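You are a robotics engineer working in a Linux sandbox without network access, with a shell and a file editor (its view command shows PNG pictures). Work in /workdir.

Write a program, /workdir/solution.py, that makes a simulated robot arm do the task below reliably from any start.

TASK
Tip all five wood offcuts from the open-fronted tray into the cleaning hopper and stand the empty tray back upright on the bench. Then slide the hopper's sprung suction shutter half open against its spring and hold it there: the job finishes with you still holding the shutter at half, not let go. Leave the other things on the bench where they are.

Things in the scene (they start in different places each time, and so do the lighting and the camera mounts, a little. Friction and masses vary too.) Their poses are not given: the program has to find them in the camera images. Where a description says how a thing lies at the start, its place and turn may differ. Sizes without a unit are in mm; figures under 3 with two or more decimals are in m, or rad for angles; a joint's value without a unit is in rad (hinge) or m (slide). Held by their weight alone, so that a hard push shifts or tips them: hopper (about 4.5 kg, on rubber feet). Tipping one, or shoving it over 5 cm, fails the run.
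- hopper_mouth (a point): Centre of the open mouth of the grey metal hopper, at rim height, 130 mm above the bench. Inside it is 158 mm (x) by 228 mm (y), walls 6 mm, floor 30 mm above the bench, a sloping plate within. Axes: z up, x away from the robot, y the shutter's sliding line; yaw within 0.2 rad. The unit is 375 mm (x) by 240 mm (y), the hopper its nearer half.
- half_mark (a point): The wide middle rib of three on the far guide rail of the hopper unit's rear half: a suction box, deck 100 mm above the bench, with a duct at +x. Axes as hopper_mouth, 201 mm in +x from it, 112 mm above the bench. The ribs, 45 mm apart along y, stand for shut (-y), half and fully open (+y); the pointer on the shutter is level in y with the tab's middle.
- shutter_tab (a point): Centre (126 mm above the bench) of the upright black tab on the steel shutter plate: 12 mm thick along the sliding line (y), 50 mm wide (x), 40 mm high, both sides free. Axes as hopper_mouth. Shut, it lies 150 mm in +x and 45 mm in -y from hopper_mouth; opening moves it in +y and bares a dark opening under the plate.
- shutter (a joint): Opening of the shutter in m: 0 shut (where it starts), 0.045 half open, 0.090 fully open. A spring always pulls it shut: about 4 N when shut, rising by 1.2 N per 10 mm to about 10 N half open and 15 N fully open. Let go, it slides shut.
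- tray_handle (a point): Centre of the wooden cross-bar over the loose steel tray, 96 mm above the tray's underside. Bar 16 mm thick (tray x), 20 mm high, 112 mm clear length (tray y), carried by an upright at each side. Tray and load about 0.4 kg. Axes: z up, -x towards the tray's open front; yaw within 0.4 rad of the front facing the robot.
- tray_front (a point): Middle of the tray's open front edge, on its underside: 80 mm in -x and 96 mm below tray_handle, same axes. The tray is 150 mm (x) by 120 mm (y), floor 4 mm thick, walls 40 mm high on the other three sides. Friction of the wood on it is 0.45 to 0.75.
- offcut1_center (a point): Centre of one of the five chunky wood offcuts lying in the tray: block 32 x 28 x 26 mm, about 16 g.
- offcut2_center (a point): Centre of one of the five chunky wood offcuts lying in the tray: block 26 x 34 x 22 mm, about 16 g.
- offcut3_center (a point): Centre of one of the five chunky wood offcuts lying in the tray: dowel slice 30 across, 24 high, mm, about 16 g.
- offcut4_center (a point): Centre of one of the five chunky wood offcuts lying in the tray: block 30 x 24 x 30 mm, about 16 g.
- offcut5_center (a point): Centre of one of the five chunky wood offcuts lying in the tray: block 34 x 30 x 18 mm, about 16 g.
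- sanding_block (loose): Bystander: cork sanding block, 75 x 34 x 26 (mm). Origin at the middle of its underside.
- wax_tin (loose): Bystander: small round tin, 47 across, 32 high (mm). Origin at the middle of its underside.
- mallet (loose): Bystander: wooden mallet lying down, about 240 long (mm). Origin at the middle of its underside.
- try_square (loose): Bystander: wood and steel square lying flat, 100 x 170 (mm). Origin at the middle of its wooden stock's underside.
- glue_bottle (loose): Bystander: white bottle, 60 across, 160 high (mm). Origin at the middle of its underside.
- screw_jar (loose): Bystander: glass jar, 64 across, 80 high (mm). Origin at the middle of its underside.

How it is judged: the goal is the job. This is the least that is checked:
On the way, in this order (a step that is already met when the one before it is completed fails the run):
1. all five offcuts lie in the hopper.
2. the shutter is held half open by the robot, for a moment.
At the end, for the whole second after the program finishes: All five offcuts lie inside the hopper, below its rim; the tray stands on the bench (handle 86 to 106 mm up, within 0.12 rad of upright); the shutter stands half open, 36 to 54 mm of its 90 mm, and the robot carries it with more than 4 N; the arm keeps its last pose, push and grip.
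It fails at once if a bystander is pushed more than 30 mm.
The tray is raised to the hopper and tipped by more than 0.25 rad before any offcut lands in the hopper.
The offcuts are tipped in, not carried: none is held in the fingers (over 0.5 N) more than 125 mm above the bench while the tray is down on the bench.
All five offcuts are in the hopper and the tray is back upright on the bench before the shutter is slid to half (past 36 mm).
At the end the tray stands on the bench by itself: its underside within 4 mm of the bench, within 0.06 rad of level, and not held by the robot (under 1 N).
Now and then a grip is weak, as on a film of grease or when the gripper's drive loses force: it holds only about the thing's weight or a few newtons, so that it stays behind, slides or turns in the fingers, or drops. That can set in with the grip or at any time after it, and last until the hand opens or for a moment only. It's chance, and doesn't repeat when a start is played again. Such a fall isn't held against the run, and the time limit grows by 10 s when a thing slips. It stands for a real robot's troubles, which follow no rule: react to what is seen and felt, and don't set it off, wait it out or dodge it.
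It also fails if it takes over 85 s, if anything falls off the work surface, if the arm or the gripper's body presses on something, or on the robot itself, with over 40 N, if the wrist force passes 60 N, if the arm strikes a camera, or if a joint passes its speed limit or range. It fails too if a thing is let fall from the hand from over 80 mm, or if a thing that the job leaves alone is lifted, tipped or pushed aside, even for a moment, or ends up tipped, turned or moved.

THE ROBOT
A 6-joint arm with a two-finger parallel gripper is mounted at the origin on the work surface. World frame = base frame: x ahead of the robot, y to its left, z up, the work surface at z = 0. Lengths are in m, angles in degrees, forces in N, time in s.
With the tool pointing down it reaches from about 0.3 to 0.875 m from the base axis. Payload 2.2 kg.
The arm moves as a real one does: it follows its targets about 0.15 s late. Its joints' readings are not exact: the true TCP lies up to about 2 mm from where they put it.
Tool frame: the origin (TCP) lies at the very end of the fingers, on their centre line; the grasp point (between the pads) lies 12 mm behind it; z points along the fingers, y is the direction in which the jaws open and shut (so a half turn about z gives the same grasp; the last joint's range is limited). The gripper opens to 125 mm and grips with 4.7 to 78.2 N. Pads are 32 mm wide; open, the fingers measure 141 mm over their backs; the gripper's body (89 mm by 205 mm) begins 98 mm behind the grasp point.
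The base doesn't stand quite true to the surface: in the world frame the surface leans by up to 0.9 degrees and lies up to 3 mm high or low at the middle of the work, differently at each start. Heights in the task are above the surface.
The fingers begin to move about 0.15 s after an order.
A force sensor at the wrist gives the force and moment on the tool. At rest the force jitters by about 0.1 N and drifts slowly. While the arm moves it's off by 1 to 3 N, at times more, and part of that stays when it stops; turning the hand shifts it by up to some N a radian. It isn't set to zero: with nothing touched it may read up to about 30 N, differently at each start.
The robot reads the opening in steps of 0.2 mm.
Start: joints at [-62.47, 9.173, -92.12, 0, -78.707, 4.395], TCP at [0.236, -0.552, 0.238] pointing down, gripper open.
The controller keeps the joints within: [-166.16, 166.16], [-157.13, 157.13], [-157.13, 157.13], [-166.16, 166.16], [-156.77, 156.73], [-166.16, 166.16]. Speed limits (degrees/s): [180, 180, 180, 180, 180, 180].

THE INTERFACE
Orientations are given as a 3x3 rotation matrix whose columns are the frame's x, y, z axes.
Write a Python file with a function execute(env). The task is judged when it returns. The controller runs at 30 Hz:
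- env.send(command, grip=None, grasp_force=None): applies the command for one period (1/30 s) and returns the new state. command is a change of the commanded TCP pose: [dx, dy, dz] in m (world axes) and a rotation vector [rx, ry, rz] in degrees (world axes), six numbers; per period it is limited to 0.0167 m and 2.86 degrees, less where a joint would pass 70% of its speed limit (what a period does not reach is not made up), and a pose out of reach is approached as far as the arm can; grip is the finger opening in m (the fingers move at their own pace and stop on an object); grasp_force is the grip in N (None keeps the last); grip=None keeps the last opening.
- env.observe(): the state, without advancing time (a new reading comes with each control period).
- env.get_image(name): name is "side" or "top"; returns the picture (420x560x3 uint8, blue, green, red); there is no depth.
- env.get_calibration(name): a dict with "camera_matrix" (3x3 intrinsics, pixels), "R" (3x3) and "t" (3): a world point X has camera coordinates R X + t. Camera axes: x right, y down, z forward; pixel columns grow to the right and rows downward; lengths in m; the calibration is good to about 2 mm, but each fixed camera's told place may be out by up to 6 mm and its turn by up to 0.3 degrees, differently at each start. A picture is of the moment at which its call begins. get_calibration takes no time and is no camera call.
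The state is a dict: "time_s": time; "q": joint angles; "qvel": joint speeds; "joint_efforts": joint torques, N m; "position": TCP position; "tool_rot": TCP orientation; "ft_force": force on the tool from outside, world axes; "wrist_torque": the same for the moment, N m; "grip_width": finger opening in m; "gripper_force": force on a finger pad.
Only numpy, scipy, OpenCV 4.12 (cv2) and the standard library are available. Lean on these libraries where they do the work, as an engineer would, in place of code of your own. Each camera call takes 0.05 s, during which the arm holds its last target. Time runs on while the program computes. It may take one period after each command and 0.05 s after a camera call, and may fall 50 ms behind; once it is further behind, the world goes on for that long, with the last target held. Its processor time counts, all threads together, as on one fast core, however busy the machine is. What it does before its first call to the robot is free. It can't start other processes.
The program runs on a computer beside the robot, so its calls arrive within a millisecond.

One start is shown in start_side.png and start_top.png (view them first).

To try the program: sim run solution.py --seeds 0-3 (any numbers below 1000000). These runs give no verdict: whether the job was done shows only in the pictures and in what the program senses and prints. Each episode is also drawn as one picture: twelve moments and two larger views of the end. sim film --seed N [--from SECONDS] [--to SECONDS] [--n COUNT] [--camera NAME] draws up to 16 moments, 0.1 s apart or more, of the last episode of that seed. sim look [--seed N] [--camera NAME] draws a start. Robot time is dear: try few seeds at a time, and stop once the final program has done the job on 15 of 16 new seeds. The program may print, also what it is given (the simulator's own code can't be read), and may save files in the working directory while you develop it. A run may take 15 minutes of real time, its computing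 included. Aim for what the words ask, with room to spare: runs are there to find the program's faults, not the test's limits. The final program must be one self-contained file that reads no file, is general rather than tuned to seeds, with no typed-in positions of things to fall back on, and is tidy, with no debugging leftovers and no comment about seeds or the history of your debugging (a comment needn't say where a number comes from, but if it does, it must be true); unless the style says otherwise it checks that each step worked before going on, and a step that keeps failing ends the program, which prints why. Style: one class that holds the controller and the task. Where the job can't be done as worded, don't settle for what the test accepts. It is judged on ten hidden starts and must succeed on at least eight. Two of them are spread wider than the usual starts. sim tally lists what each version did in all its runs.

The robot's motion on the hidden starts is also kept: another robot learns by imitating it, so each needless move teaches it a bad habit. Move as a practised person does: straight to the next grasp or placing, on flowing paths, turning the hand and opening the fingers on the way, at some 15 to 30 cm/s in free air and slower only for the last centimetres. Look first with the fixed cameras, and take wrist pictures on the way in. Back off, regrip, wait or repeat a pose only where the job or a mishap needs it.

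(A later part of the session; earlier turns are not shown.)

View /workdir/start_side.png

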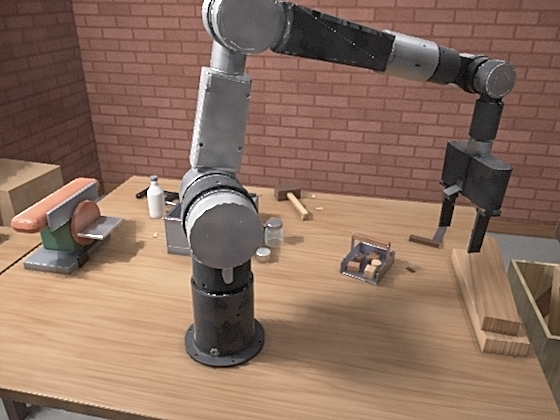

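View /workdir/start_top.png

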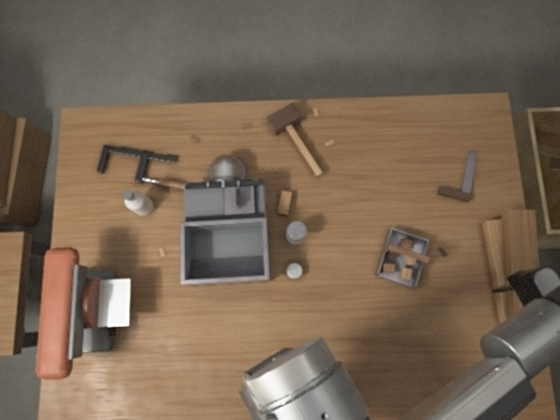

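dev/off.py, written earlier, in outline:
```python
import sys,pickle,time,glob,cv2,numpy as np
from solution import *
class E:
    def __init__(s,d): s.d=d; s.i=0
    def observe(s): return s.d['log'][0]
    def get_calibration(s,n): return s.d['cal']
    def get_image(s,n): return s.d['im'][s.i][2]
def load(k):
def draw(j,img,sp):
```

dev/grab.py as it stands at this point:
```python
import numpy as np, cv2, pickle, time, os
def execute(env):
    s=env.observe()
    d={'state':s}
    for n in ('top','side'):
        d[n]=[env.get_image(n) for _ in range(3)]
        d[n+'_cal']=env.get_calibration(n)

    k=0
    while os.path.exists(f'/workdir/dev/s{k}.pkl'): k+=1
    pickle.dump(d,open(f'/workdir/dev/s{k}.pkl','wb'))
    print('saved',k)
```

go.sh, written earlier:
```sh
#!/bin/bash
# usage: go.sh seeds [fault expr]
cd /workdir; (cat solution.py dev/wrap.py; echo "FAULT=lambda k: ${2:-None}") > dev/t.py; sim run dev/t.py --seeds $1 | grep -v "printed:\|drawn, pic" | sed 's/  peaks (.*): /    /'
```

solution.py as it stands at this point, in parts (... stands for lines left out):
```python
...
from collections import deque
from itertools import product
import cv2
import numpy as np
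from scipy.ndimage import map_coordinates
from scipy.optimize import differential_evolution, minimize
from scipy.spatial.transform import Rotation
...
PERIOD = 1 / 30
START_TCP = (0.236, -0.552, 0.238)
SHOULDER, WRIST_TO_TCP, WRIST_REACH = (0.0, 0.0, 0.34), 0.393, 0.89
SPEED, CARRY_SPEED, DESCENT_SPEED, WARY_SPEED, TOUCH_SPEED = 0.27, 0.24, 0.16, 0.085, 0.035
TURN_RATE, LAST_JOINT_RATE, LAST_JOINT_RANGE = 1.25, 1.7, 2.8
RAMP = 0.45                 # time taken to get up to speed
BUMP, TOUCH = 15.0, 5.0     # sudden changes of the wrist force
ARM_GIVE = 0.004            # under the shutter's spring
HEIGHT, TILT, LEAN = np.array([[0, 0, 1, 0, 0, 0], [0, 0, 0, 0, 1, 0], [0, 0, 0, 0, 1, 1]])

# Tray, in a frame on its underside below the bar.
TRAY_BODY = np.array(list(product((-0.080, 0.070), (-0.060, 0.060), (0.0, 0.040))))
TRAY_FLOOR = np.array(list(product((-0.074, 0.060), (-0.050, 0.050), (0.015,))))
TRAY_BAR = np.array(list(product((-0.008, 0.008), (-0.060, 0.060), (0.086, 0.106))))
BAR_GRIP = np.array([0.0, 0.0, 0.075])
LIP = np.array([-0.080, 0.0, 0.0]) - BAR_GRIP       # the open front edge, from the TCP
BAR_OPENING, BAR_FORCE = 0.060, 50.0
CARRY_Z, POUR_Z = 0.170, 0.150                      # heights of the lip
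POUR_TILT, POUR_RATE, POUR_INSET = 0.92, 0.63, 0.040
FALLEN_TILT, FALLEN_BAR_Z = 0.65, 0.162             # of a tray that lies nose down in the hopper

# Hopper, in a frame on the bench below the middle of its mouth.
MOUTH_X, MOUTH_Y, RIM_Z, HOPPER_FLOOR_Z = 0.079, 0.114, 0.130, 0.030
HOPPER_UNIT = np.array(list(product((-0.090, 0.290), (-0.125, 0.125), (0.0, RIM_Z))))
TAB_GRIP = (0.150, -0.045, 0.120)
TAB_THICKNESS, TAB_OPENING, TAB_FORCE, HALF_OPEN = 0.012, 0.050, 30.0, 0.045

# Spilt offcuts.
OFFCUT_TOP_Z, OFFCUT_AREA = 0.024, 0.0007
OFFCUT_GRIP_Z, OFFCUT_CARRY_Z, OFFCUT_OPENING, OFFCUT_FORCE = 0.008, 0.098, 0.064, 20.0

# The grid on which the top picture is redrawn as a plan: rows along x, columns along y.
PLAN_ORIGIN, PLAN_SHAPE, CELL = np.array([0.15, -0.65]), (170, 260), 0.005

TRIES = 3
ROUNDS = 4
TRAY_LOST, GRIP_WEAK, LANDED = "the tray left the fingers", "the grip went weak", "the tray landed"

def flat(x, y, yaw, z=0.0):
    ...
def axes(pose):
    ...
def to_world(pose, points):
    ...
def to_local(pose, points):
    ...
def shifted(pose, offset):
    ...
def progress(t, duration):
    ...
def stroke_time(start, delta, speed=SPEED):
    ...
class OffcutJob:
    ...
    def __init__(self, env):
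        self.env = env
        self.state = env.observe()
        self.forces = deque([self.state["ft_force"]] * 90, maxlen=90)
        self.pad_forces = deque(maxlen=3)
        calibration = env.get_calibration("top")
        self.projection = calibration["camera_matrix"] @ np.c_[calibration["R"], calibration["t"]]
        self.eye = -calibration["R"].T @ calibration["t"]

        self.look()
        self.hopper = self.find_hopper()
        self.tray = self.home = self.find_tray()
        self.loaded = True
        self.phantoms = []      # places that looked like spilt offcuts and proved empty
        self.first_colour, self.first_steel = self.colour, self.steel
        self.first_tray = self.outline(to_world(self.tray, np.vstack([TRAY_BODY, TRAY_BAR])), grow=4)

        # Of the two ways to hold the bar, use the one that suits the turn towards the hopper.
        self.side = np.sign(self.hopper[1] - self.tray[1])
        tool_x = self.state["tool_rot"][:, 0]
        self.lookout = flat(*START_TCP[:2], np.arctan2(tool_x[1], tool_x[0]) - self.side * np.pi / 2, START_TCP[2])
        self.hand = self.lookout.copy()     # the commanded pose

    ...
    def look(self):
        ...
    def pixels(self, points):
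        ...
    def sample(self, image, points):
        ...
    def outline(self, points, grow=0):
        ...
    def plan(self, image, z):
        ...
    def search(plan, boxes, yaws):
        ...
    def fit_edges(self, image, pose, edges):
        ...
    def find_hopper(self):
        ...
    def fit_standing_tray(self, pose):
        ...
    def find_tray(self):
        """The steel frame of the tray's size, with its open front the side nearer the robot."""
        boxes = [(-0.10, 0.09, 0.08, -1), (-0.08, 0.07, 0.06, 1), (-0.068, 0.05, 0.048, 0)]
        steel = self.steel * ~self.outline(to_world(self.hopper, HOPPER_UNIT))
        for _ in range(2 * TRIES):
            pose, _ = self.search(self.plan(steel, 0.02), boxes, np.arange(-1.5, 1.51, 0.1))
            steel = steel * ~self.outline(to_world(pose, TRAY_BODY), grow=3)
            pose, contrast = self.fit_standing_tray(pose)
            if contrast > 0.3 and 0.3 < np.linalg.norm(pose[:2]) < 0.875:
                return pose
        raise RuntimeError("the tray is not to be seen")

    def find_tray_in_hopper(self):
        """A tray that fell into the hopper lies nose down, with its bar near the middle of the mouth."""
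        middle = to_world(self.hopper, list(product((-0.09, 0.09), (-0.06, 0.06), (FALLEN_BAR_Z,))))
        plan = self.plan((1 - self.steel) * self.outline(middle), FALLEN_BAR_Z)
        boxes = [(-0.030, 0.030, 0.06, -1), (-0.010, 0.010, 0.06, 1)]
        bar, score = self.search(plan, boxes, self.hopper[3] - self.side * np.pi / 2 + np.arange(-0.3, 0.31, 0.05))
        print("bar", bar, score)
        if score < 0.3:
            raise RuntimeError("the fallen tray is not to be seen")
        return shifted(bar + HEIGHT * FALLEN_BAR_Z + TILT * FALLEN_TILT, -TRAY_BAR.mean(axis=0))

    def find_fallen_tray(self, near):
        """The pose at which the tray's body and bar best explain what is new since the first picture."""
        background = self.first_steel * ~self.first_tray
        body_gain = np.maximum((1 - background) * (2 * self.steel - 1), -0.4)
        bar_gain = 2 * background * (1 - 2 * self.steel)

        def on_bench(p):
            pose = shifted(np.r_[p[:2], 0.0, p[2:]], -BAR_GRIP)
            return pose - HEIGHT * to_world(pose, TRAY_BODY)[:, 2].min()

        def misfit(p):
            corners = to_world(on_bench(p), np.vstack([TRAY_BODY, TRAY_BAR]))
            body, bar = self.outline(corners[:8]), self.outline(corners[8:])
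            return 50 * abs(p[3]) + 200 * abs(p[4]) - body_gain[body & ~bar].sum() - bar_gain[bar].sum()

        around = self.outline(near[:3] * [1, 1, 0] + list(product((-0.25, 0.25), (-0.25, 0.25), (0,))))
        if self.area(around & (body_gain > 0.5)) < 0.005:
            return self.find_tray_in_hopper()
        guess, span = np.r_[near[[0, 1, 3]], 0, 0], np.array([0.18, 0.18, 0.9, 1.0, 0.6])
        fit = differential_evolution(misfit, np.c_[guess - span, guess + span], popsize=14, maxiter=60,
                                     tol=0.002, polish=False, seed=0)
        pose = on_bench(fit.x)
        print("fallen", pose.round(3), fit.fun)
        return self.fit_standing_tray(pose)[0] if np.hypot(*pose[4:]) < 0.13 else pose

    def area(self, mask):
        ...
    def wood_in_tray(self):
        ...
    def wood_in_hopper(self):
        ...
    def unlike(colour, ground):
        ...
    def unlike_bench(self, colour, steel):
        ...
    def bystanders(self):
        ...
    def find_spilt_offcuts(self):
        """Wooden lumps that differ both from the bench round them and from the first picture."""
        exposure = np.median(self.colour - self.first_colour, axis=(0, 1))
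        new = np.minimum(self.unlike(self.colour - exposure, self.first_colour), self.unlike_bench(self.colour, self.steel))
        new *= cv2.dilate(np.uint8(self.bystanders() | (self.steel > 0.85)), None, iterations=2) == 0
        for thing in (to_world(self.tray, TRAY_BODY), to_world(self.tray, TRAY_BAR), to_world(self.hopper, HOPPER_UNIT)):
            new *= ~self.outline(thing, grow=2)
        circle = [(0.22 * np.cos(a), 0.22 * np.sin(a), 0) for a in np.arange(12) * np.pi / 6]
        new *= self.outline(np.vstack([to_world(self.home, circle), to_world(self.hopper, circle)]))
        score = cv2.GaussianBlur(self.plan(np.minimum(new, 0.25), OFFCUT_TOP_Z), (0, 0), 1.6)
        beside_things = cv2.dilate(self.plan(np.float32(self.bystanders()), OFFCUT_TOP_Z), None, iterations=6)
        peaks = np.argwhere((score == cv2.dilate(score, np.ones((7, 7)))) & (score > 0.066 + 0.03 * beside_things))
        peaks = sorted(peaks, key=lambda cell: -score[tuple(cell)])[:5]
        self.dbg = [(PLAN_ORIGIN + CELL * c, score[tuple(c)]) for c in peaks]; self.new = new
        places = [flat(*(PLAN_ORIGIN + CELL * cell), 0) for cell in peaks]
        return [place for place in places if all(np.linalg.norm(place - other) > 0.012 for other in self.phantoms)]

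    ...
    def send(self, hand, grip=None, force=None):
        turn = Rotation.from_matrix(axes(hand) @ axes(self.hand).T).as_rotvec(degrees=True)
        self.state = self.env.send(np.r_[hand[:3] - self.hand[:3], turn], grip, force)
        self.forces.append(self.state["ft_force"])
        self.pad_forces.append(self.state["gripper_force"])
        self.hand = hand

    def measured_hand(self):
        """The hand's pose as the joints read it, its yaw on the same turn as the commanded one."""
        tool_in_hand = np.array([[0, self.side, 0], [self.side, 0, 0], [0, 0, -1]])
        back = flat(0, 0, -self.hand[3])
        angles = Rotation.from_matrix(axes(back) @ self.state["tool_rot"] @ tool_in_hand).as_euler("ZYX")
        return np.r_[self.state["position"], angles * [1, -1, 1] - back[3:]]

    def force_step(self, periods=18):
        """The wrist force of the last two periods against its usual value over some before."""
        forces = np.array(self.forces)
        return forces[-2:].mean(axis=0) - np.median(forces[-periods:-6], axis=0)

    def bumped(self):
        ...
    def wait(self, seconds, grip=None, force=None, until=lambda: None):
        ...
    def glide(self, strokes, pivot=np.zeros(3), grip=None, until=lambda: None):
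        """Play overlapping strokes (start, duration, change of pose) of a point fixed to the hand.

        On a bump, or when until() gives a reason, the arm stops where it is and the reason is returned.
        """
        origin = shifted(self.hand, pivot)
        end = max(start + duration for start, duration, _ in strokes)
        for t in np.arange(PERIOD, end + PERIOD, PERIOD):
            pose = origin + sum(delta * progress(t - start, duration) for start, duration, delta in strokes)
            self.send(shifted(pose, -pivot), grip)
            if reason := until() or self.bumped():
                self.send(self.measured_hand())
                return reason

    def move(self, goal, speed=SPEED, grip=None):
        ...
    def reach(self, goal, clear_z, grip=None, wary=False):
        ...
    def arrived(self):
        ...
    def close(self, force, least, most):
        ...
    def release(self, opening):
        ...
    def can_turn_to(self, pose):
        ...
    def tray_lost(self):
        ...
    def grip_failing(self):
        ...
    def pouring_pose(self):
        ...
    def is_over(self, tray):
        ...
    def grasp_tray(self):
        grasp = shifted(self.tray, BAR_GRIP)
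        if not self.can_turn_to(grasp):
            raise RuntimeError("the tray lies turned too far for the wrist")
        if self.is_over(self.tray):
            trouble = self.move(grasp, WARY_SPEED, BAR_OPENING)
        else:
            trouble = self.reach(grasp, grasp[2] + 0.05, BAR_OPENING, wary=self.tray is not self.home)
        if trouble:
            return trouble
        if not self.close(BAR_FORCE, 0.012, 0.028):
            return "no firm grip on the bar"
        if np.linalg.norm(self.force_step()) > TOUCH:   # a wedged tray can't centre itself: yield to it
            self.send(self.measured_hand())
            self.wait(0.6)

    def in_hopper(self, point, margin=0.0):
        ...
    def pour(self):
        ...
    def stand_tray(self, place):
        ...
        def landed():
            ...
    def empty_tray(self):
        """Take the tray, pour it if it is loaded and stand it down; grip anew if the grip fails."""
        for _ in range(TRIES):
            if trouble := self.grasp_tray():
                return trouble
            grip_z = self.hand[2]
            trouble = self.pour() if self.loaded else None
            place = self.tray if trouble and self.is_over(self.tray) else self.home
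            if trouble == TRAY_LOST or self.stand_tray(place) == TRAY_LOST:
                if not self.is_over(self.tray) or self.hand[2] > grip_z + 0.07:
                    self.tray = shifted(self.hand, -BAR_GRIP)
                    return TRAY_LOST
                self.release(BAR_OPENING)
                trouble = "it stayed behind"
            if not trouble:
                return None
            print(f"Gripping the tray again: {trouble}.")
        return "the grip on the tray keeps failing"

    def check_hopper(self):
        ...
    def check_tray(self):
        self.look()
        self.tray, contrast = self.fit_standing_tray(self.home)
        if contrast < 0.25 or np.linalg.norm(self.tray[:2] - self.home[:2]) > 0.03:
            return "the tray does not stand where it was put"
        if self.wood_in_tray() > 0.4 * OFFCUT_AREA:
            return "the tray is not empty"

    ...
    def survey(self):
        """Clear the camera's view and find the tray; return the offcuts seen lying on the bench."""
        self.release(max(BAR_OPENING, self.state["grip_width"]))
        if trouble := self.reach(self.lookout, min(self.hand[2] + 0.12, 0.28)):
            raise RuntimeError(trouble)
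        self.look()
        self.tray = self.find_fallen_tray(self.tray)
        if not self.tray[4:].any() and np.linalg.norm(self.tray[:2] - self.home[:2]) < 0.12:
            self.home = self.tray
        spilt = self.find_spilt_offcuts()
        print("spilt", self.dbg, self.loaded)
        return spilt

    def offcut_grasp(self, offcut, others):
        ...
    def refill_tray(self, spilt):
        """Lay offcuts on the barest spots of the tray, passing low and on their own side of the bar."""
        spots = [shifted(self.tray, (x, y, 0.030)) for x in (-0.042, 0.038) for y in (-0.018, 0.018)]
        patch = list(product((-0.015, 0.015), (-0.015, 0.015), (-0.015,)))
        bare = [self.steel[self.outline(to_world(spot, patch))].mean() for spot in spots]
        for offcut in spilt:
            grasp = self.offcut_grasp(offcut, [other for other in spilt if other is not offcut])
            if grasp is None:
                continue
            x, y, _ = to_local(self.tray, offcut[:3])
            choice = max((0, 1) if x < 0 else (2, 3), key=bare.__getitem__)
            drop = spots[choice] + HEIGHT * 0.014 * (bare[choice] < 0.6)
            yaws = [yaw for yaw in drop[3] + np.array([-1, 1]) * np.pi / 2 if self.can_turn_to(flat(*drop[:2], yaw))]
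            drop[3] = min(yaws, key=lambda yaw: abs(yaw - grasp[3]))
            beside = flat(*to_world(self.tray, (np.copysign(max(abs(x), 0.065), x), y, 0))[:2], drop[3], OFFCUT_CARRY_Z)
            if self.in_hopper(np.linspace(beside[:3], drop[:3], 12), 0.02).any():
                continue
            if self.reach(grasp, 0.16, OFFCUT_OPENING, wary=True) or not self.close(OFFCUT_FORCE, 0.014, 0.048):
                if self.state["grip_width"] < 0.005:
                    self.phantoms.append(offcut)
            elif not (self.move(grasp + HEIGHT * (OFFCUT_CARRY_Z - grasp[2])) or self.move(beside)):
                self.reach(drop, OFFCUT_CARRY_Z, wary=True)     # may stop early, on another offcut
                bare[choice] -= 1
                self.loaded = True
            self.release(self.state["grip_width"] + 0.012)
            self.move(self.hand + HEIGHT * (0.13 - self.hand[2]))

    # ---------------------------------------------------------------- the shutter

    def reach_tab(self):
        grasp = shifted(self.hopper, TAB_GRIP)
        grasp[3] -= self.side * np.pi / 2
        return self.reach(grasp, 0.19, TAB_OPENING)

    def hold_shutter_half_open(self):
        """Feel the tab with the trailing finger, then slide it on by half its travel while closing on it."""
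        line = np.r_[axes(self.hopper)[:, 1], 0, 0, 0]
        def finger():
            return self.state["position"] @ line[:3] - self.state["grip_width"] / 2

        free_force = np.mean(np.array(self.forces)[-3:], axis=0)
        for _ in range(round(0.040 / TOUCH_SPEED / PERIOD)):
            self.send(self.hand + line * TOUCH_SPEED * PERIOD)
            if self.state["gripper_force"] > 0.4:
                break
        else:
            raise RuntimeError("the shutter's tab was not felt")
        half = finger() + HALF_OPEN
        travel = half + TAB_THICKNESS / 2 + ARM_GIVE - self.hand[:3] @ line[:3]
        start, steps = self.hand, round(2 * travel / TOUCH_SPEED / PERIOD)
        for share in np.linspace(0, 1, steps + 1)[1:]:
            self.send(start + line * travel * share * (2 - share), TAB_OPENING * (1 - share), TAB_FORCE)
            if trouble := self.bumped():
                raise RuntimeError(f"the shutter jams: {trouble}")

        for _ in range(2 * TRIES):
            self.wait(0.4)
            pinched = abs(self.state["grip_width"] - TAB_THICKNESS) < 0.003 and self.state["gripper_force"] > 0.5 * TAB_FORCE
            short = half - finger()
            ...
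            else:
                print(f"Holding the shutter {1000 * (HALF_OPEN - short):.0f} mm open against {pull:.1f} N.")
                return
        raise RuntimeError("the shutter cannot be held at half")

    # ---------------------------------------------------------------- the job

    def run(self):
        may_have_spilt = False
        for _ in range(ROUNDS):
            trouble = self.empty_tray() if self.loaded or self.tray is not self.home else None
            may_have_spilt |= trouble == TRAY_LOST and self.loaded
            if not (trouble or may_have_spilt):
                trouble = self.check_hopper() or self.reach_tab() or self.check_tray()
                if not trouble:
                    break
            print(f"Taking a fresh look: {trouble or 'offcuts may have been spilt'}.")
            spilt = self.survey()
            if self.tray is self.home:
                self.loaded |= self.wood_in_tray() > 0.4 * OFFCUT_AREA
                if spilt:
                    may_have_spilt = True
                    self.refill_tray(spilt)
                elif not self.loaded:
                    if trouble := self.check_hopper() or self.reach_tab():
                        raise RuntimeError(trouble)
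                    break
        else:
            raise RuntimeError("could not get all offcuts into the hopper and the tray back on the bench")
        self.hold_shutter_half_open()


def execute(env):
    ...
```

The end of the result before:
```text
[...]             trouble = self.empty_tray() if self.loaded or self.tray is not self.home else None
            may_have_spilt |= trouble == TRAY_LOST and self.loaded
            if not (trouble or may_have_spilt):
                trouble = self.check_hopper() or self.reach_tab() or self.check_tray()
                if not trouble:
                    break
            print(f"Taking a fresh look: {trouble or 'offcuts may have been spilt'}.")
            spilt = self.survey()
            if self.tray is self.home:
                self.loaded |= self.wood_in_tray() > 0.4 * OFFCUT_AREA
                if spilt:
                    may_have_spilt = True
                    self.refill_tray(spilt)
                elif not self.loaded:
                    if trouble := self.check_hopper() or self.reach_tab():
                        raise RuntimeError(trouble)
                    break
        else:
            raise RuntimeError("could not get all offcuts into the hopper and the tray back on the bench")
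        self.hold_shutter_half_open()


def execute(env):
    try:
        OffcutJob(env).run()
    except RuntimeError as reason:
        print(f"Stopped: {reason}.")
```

```bash
cd /workdir; python3 - <<'E'
import re
s=open('solution.py').read()
def rep(a,b,n=1):
    global s
    assert s.count(a)==n,(a,s.count(a)); s=s.replace(a,b)
def between(a,b,new):
    global s
    i=s.index(a); j=s.index(b,i); s=s[:i]+new+s[j:]
between("        circle = [(0.22","        score = cv2.Gauss","        new *= self.outline(WORK_AREA)\n")
rep("# The grid on which","WORK_AREA = np.array(list(product((0.17, 0.87), (-0.55, 0.55), (0.0,))))     # where they are looked for\n\n# The grid on which")
rep("0.064, 20.0\n\n","0.064, 20.0\n")
rep("MOUTH_X, MOUTH_Y, RIM_Z, HOPPER_FLOOR_Z = 0.079, 0.114, 0.130, 0.030","MOUTH_X, MOUTH_Y, RIM_Z = 0.079, 0.114, 0.130")
rep("self.send(self.measured_hand())","self.halt()",2)
rep('''    def force_step(''','''    def halt(self):
        """Draw the target back to where the arm is, in steps that the controller takes whole."""
        start, back = self.hand, self.measured_hand() - self.hand
        steps = 1 + int(max(np.linalg.norm(back[:3]) / 0.012, np.linalg.norm(back[3:]) / 0.035))
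        for step in range(1, steps + 1):
            self.send(start + back * step / steps)

    def force_step(''')
rep('''        self.hand = hand

''','''        if self.state["gripper_force"] > 1.0:
            self.last_held_at = self.state["position"]
        self.hand = hand

''')
rep('''        self.pad_forces = deque(maxlen=3)
''','''        self.pad_forces = deque(maxlen=3)
        self.last_held_at = None
''')
rep("            grip_z = self.hand[2]\n",'            gripped_at = self.state["position"]\n')
rep("if not self.is_over(self.tray) or self.hand[2] > grip_z + 0.07:","if np.linalg.norm(self.last_held_at - gripped_at) > 0.06:")
rep('''        if self.is_over(self.tray):
            trouble = self.move(grasp, WARY_SPEED, BAR_OPENING)''','''        if self.is_over(self.tray):
            trouble = self.move(grasp, WARY_SPEED, BAR_OPENING)''')
rep("if trouble := self.check_hopper() or self.reach_tab():","if trouble := self.reach_tab():")
rep('''        spilt = self.find_spilt_offcuts()
        print("spilt", self.dbg, self.loaded)
        return spilt''','''        return self.find_spilt_offcuts()''')
rep('''        print("bar", bar, score)\n''','')
rep('''        print("fallen", pose.round(3), fit.fun)\n''','')
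s=re.sub(r"        self.dbg = .*\n","",s)
rep('''popsize=14, maxiter=60,
                                     tol=0.002, polish=False, seed=0)''','''
                                     popsize=14, maxiter=60, tol=0.002, polish=False)''')
s=s.replace("guess + span], \n","guess + span],\n")
rep('''                if spilt:
''','''                if spilt:
                    print(f"Putting {len(spilt)} spilt offcut(s) back in the tray.")
''')
rep('''        new = np.minimum(self.unlike(self.colour - exposure, self.first_colour), self.unlike_bench(self.colour, self.steel))
''','''        new = np.minimum(self.unlike(self.colour - exposure, self.first_colour),
                         self.unlike_bench(self.colour, self.steel))
''')
rep('''        for thing in (to_world(self.tray, TRAY_BODY), to_world(self.tray, TRAY_BAR), to_world(self.hopper, HOPPER_UNIT)):
            new *= ~self.outline(thing, grow=2)''','''        for pose, box in ((self.tray, TRAY_BODY), (self.tray, TRAY_BAR), (self.hopper, HOPPER_UNIT)):
            new *= ~self.outline(to_world(pose, box), grow=2)''')
rep('''            pinched = abs(self.state["grip_width"] - TAB_THICKNESS) < 0.003 and self.state["gripper_force"] > 0.5 * TAB_FORCE
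''','''            pinched = (abs(self.state["grip_width"] - TAB_THICKNESS) < 0.003
                       and self.state["gripper_force"] > 0.7 * TAB_FORCE)
''')
rep('''            beside = flat(*to_world(self.tray, (np.copysign(max(abs(x), 0.065), x), y, 0))[:2], drop[3], OFFCUT_CARRY_Z)
''','''            beside = shifted(self.tray, (np.copysign(max(abs(x), 0.065), x), y, OFFCUT_CARRY_Z))
            beside[3] = drop[3]
''')
rep('''        """Gripping''','''        """Gripping''',0)
rep('''    def reach_tab(self):
''','''    def reach_tab(self):
        """Straddle the shut tab with the fingers."""
''')
rep('''    def run(self):
''','''    def run(self):
        """Empty the tray, looking afresh after any mishap; only then go on to the shutter."""
''')
open('solution.py','w').write(s)
E
awk 'length>120{print FILENAME": "FNR}' solution.py; wc -l solution.py; grep -n "print\|dbg" solution.py
cat > dev/sp2.py <<'E'
import sys; sys.path.insert(0,'dev')
from off import *
for k in sys.argv[1:]:
    d,e,j=load(k)
    for e.i,(t,n,im,i) in enumerate(d['im']):
        if e.i and n=='top' and np.linalg.norm(d['log'][i-1]['position']-START_TCP)<.02:
            j.look(); j.tray=j.find_fallen_tray(j.tray); print(k,round(t),j.tray.round(2),[p[:2].round(2).tolist() for p in j.find_spilt_offcuts()])
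E
python3 dev/sp2.py 91110_4 88806_3 57392_4 46709_4 79368_3 25568_4 46709_2 91110_2 50257_1 72053_1
sim run dev/grab.py --seeds 20-49 | tail -1
```

```bash
cd /workdir; cat > dev/chk3.py <<'E'
import sys; sys.path.insert(0,'dev')
from off import *
out=[]
for k in range(16,46):
    try: d=pickle.load(open(f'dev/s{k}.pkl','rb'))
    except FileNotFoundError: continue
    e=E(dict(log=[d['state']],cal=d['top_cal'],im=[(0,0,d['top'][0])])); j=OffcutJob(e); p=j.pouring_pose()
    print(k,j.hopper[[0,1,3]].round(2),j.tray[[0,1,3]].round(2),'c %.2f'%j.fit_standing_tray(j.tray)[1],'skew %.2f'%(p[3]-j.hopper[3]+j.side*np.pi/2),j.can_turn_to(j.tray))
    f=1.3;a=cv2.resize(d['top'][0],None,fx=f,fy=f,interpolation=cv2.INTER_CUBIC)
    def poly(P,c): cv2.polylines(a,[cv2.convexHull(np.int32(((j.pixels(P)+.5)*f-.5)*16))],True,c,1,cv2.LINE_AA,4)
    poly(to_world(j.tray,TRAY_BAR),(0,255,0)); poly(to_world(j.hopper,list(product((-MOUTH_X,MOUTH_X),(-MOUTH_Y,MOUTH_Y),(RIM_Z,)))),(0,255,0))
    poly(to_world(j.hopper,list(product((.125,.175),(-.051,-.039),(.146,)))),(0,0,255))
    out.append(a[150:420,160:590])
mont(out,5)
E
python3 dev/chk3.py
```

View /workdir/dev/z.png

```text
669 solution.py
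388:            print("The grip is weak; gripping again.")
515:            print(f"Gripping the tray again: {trouble}.")
624:                print("The grip on the tab is weak; gripping it again.")
632:                print(f"Holding the shutter {1000 * (HALF_OPEN - short):.0f} mm open against {pull:.1f} N.")
648:            print(f"Taking a fresh look: {trouble or 'offcuts may have been spilt'}.")
653:                    print(f"Putting {len(spilt)} spilt offcut(s) back in the tray.")
669:        print(f"Stopped: {reason}.")
91110_4 11 [ 0.61  0.23  0.   -0.43  0.    0.  ] []
91110_4 32 [ 0.6   0.23  0.   -0.43  0.    0.  ] []
88806_3 9 [ 0.51 -0.3   0.   -0.09  0.    0.  ] []
88806_3 27 [ 0.51 -0.3   0.   -0.08  0.    0.  ] []
57392_4 11 [ 0.4  -0.2   0.09  1.49  0.65  0.  ] []
57392_4 27 [ 0.38 -0.27  0.09  1.49  0.65  0.  ] []
46709_4 9 [ 0.59 -0.16  0.   -0.3   0.    0.  ] []
46709_4 26 [ 0.59 -0.16  0.   -0.3   0.    0.  ] []
79368_3 9 [ 0.55 -0.38  0.   -0.11  0.    0.  ] [[0.43, -0.4]]
79368_3 35 [ 0.54 -0.39  0.   -0.12  0.    0.  ] [[0.43, -0.36]]
79368_3 61 [ 0.54 -0.39  0.   -0.11  0.    0.  ] []
25568_4 11 [0.51 0.19 0.   0.4  0.   0.  ] [[0.35, 0.14]]
25568_4 41 [0.52 0.19 0.   0.4  0.   0.  ] []
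46709_2 13 [ 0.43  0.12  0.09 -1.52  0.65  0.  ] []
46709_2 27 [ 0.4   0.2   0.09 -1.92  0.65  0.  ] [[0.62, -0.27], [0.61, -0.16]]
91110_2 12 [0.61 0.21 0.   0.38 0.   0.  ] [[0.6, 0.38]]
91110_2 39 [0.61 0.21 0.   0.38 0.   0.  ] []
50257_1 17 [ 0.51 -0.2   0.    0.26  0.    0.  ] [[0.36, -0.07], [0.34, -0.17], [0.41, -0.14], [0.38, -0.2], [0.46, -0.12]]
72053_1 15 [ 0.44 -0.31  0.   -0.45  0.    0.  ] [[0.36, -0.05], [0.49, -0.16], [0.22, -0.03], [0.43, -0.12], [0.4, -0.2]]
30 run
```

```text
16 [ 0.48  0.15 -0.16] [ 0.5  -0.25  0.06] c 0.51 skew 0.00 True
17 [ 0.47  0.3  -0.17] [ 0.59 -0.31 -0.7 ] c 0.37 skew 0.00 True
18 [ 0.38 -0.28  0.01] [0.62 0.26 0.19] c 0.47 skew 0.00 True
19 [ 0.42 -0.2   0.06] [0.55 0.25 0.56] c 0.45 skew 0.00 True
20 [ 0.38 -0.32 -0.  ] [ 0.61  0.26 -0.05] c 0.47 skew 0.00 True
21 [0.43 0.28 0.07] [ 0.53 -0.15 -0.25] c 0.45 skew 0.00 True
22 [ 0.38  0.28 -0.04] [ 0.54 -0.34  0.29] c 0.34 skew 0.00 True
23 [ 0.5  -0.2  -0.07] [0.45 0.25 0.07] c 0.50 skew 0.00 True
24 [0.4  0.26 0.01] [ 0.51 -0.2  -0.42] c 0.48 skew 0.00 True
25 [ 0.38  0.22 -0.18] [ 0.58 -0.28  0.68] c 0.46 skew 0.00 True
26 [ 0.35  0.27 -0.1 ] [ 0.53 -0.37  0.17] c 0.54 skew 0.00 True
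27 [ 0.44 -0.24 -0.02] [ 0.55  0.26 -0.03] c 0.46 skew 0.00 True
28 [ 0.37 -0.27 -0.07] [0.62 0.14 0.12] c 0.39 skew 0.00 True
29 [ 0.4  -0.26 -0.1 ] [ 0.59  0.23 -0.12] c 0.43 skew 0.00 True
30 [0.38 0.27 0.06] [ 0.56 -0.28 -0.07] c 0.42 skew 0.00 True
31 [ 0.34 -0.35  0.18] [0.53 0.19 0.06] c 0.40 skew 0.00 True
32 [ 0.48  0.19 -0.04] [ 0.55 -0.32  0.14] c 0.50 skew 0.00 True
33 [ 0.42 -0.36  0.09] [ 0.56  0.35 -0.13] c 0.40 skew 0.00 True
34 [0.47 0.24 0.06] [ 0.52 -0.21 -0.34] c 0.42 skew 0.00 True
35 [ 0.45 -0.18 -0.08] [ 0.58  0.21 -0.05] c 0.51 skew 0.00 True
36 [ 0.42 -0.22 -0.17] [0.56 0.29 0.11] c 0.43 skew 0.00 True
37 [0.37 0.21 0.06] [ 0.53 -0.19  0.1 ] c 0.43 skew 0.00 True
38 [0.4  0.24 0.12] [ 0.44 -0.22  0.08] c 0.47 skew 0.00 True
39 [0.38 0.2  0.14] [ 0.52 -0.24 -0.12] c 0.48 skew 0.00 True
40 [0.4  0.24 0.21] [ 0.57 -0.09 -0.11] c 0.45 skew 0.00 True
41 [0.46 0.18 0.05] [ 0.48 -0.16  0.24] c 0.47 skew 0.00 True
42 [0.42 0.15 0.12] [ 0.62 -0.18 -0.13] c 0.44 skew 0.00 True
43 [ 0.44  0.27 -0.16] [ 0.46 -0.14  0.55] c 0.51 skew 0.00 True
44 [0.49 0.14 0.06] [ 0.6  -0.33  0.02] c 0.47 skew 0.00 True
45 [0.45 0.17 0.06] [ 0.5  -0.37  0.48] c 0.31 skew 0.00 True
```

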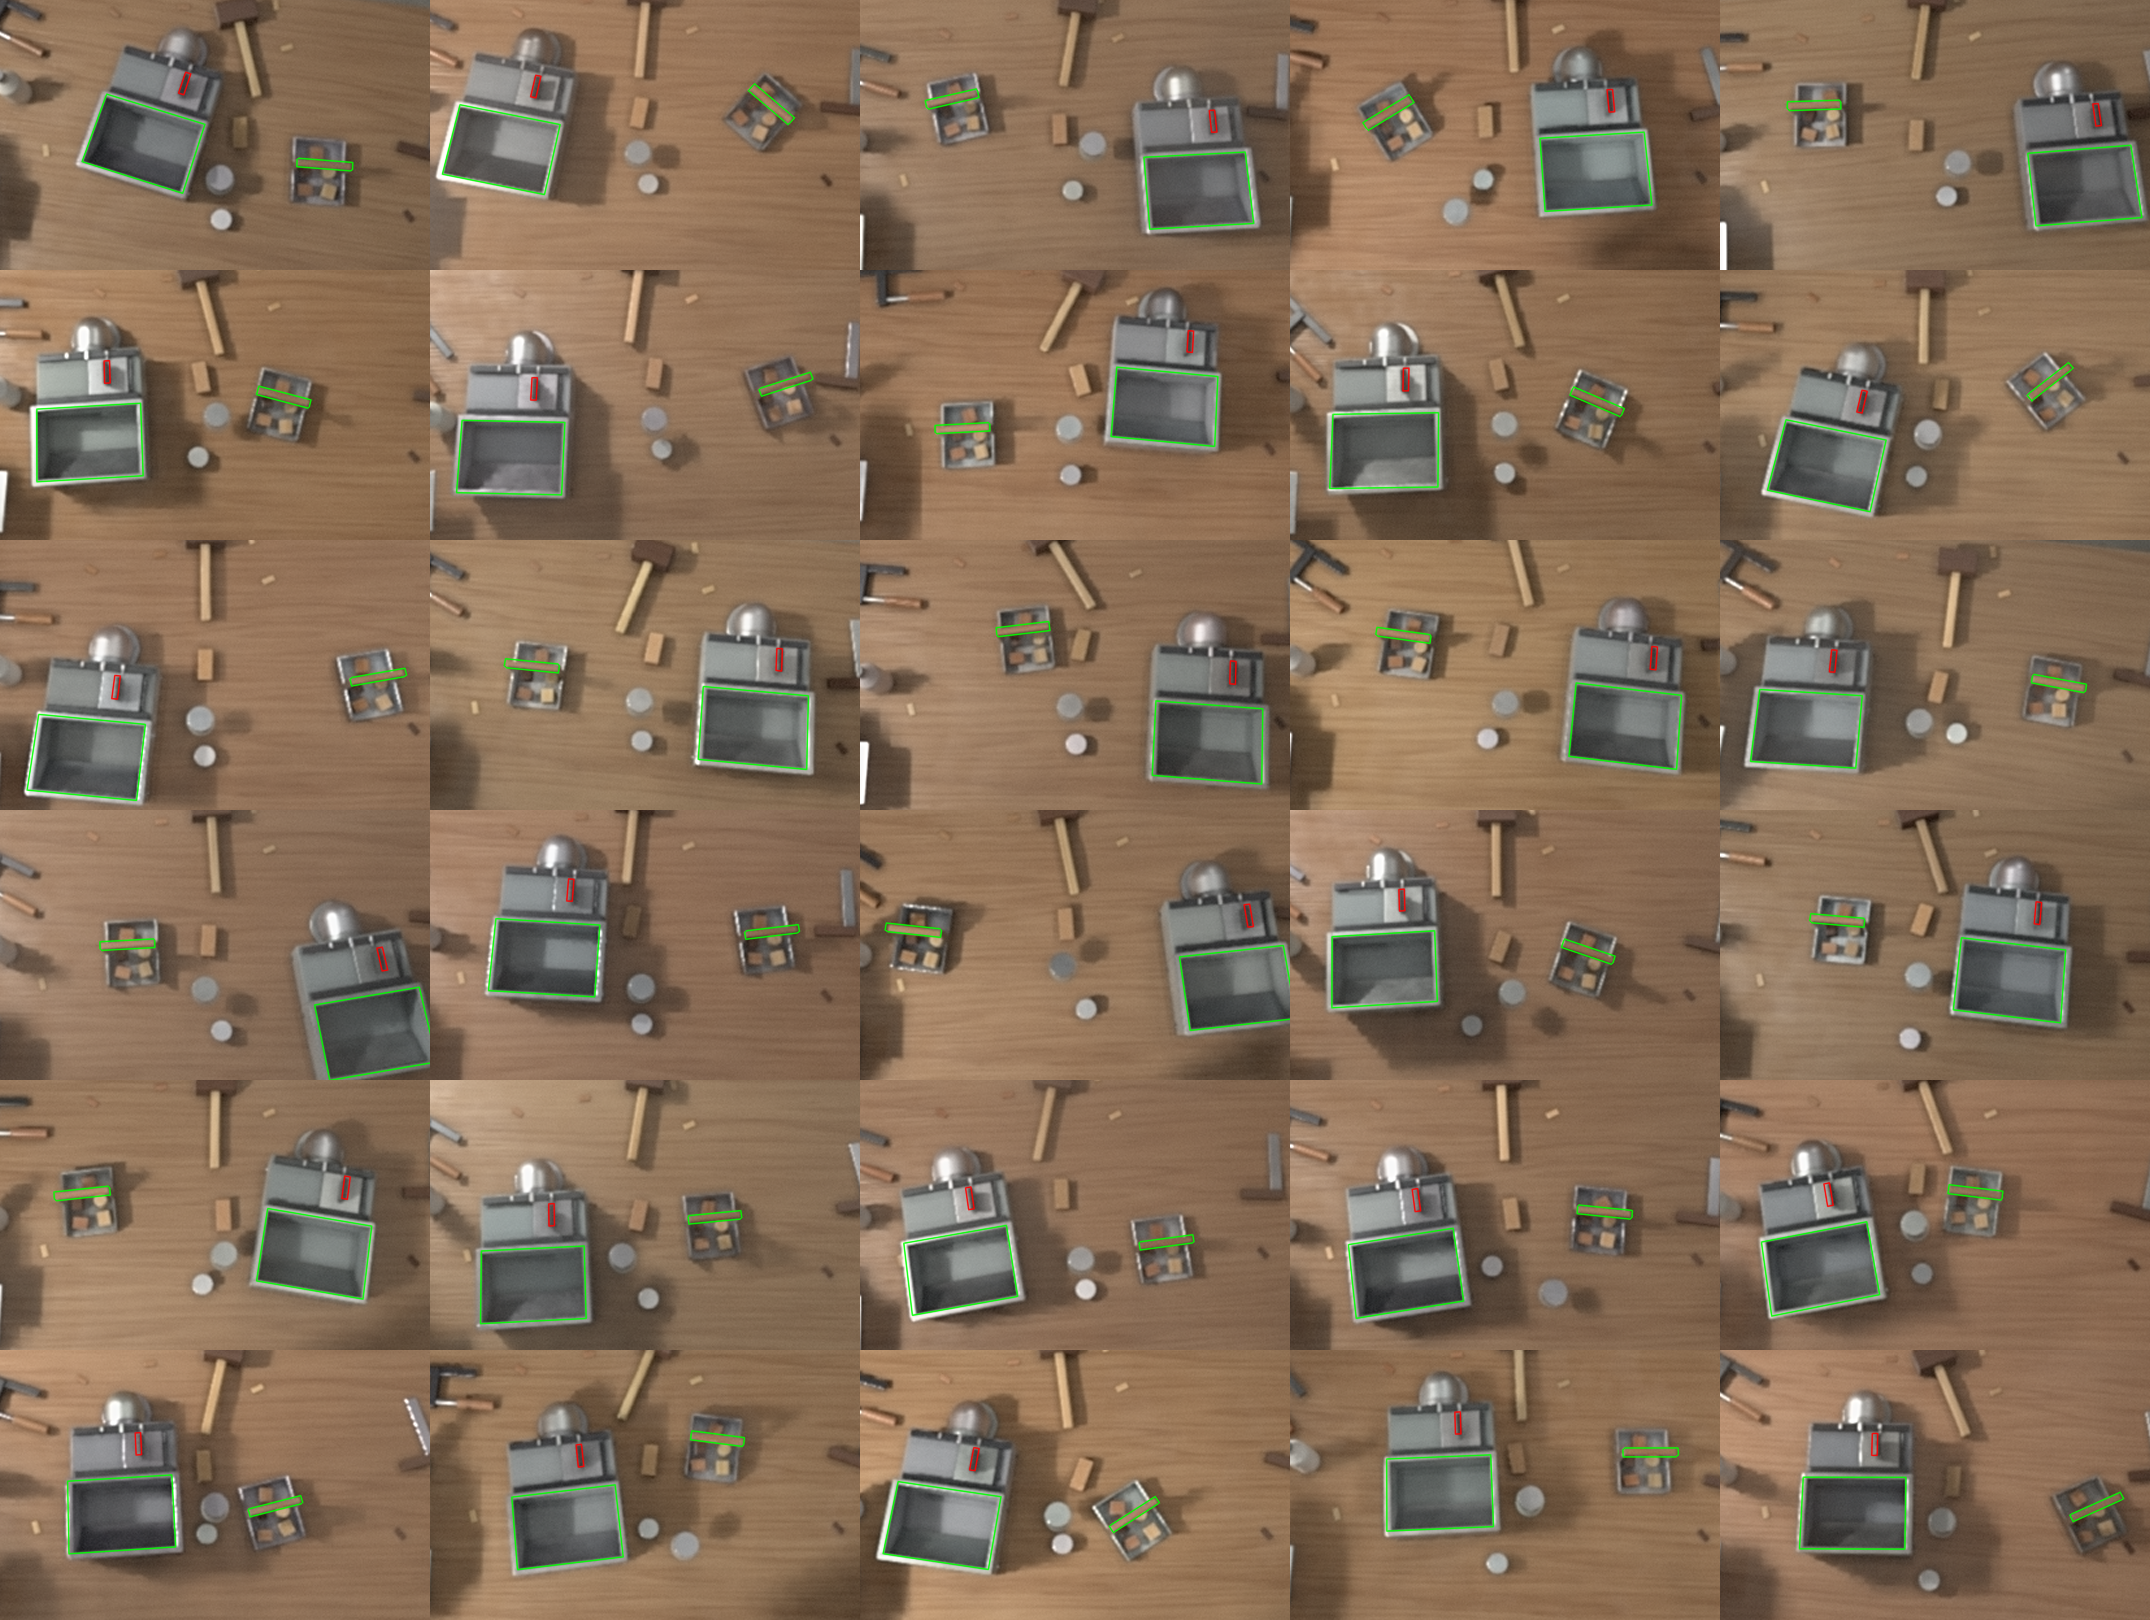

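```bash
cd /workdir; cat > dev/chk4.py <<'E'
import sys; sys.path.insert(0,'dev')
from off import *
T=[];F=[]
for k in range(46):
    d=pickle.load(open(f'dev/s{k}.pkl','rb')); e=E(dict(log=[d['state']],cal=d['top_cal'],im=[(0,0,d['top'][0])])); j=OffcutJob(e)
    boxes = [(-0.10, 0.09, 0.08, -1), (-0.08, 0.07, 0.06, 1), (-0.068, 0.05, 0.048, 0)]
    steel=j.steel*~j.outline(to_world(j.hopper,HOPPER_UNIT))
    for n in range(5):
        p,sc=j.search(j.plan(steel,.02),boxes,np.arange(-1.5,1.51,.1)); steel=steel*~j.outline(to_world(p,TRAY_BODY),grow=3); p,c=j.fit_standing_tray(p)
        bar=1-j.steel[j.outline(to_world(p,TRAY_BAR))].mean() if j.outline(to_world(p,TRAY_BAR)).any() else 0
        (T if np.linalg.norm(p[:2]-j.tray[:2])<.01 else F).append((k,n,sc,c,bar,c*bar,*p[:2]))
T=np.array(T);F=np.array(F);print(T.min(0).round(2),T[:,1].max());F=F[(np.hypot(F[:,6],F[:,7])<.875)];print(F[np.argsort(-F[:,5])[:6]].round(2))
E
python3 dev/chk4.py
```

```text
[ 0.    0.    0.44  0.31  0.84  0.3   0.44 -0.37] 0.0
[[34.    2.    0.36  0.23  0.79  0.19  0.33  0.59]
 [40.    4.    0.31  0.17  1.    0.17  0.6  -0.58]
 [31.    2.    0.42  0.18  0.88  0.16  0.15  0.61]
 [28.    4.    0.28  0.16  1.    0.16  0.7  -0.45]
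 [43.    1.    0.37  0.19  0.77  0.15  0.34  0.57]
 [43.    3.    0.34  0.15  0.98  0.15  0.44  0.07]]
```

```bash
cd /workdir; python3 - <<'E'
s=open('solution.py').read()
def rep(a,b,n=1):
    global s
    assert s.count(a)==n,(a,s.count(a)); s=s.replace(a,b)
rep('''            if contrast > 0.3 and 0.3 < np.linalg.norm(pose[:2]) < 0.875:
''','''            bar_is_wood = 1 - self.sample(self.steel, to_world(pose, np.linspace(*TRAY_BAR[[1, -1]], 20))).mean()
            if contrast * bar_is_wood > 0.21 and 0.3 < np.linalg.norm(pose[:2]) < 0.875:
''')
rep("np.linspace(*TRAY_BAR[[1, -1]], 20)","BAR_TOP_LINE")
rep("BAR_GRIP = ","BAR_TOP_LINE = np.linspace((0.0, -0.05, 0.103), (0.0, 0.05, 0.103), 20)\nBAR_GRIP = ")
rep("if contrast < 0.25 or","if contrast < 0.2 or")
rep('"""The steel frame of the tray\'s size, with its open front the side nearer the robot."""','"""A steel frame of the tray\'s size with a wooden bar; its open front is the side nearer the robot."""')
open('solution.py','w').write(s)
E
python3 dev/chk3.py | wc -l
dev/go.sh 21,26,35,37,44,49
(cat solution.py dev/wrap.py; echo "FAULT=lambda k: None; WRIST_REACH=0.66") > dev/t2.py; sim run dev/t2.py --seeds 27 | grep -v drawn
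```

```text
30
seed 21: ran (20.96 s, 0.21 s of it while the program computed)
    {'wrist_N': 10.11, 'joint_speed': 0.44}
    key 65559 fault None
    Holding the shutter 44 mm open against 10.2 N.
    log 65559_0
seed 26: ran (19.73 s, 0.15 s of it while the program computed)
    {'wrist_N': 10.19, 'joint_speed': 0.57}
    key 72756 fault None
    Holding the shutter 44 mm open against 10.0 N.
    log 72756_0
seed 35: ran (22.34 s, 0.12 s of it while the program computed)
    {'wrist_N': 11.7, 'joint_speed': 0.58}
    key 54859 fault None
    Holding the shutter 45 mm open against 10.0 N.
    log 54859_0
seed 37: ran (25.07 s, 0.12 s of it while the program computed)
    {'wrist_N': 13.27, 'joint_speed': 0.5}
    key 64734 fault None
    Holding the shutter 45 mm open against 10.4 N.
    log 64734_0
seed 44: ran (18.73 s, 0.12 s of it while the program computed)
    {'wrist_N': 10.77, 'joint_speed': 0.65}
    key 35342 fault None
    Holding the shutter 45 mm open against 10.1 N.
    log 35342_0
seed 49: ran (21.87 s, 0.15 s of it while the program computed)
    {'wrist_N': 10.28, 'joint_speed': 0.62}
    key 35203 fault None
    Holding the shutter 45 mm open against 10.3 N.
    log 35203_0
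6 run
seed 27: ran (21.97 s, 0.15 s of it while the program computed)
  peaks (forces smoothed over 0.04 s; joint_speed as a share of its limit): {'wrist_N': 10.3, 'joint_speed': 0.53}
  printed:
    key 56790 fault None
    Holding the shutter 44 mm open against 10.3 N.
    log 56790_0
1 run
```

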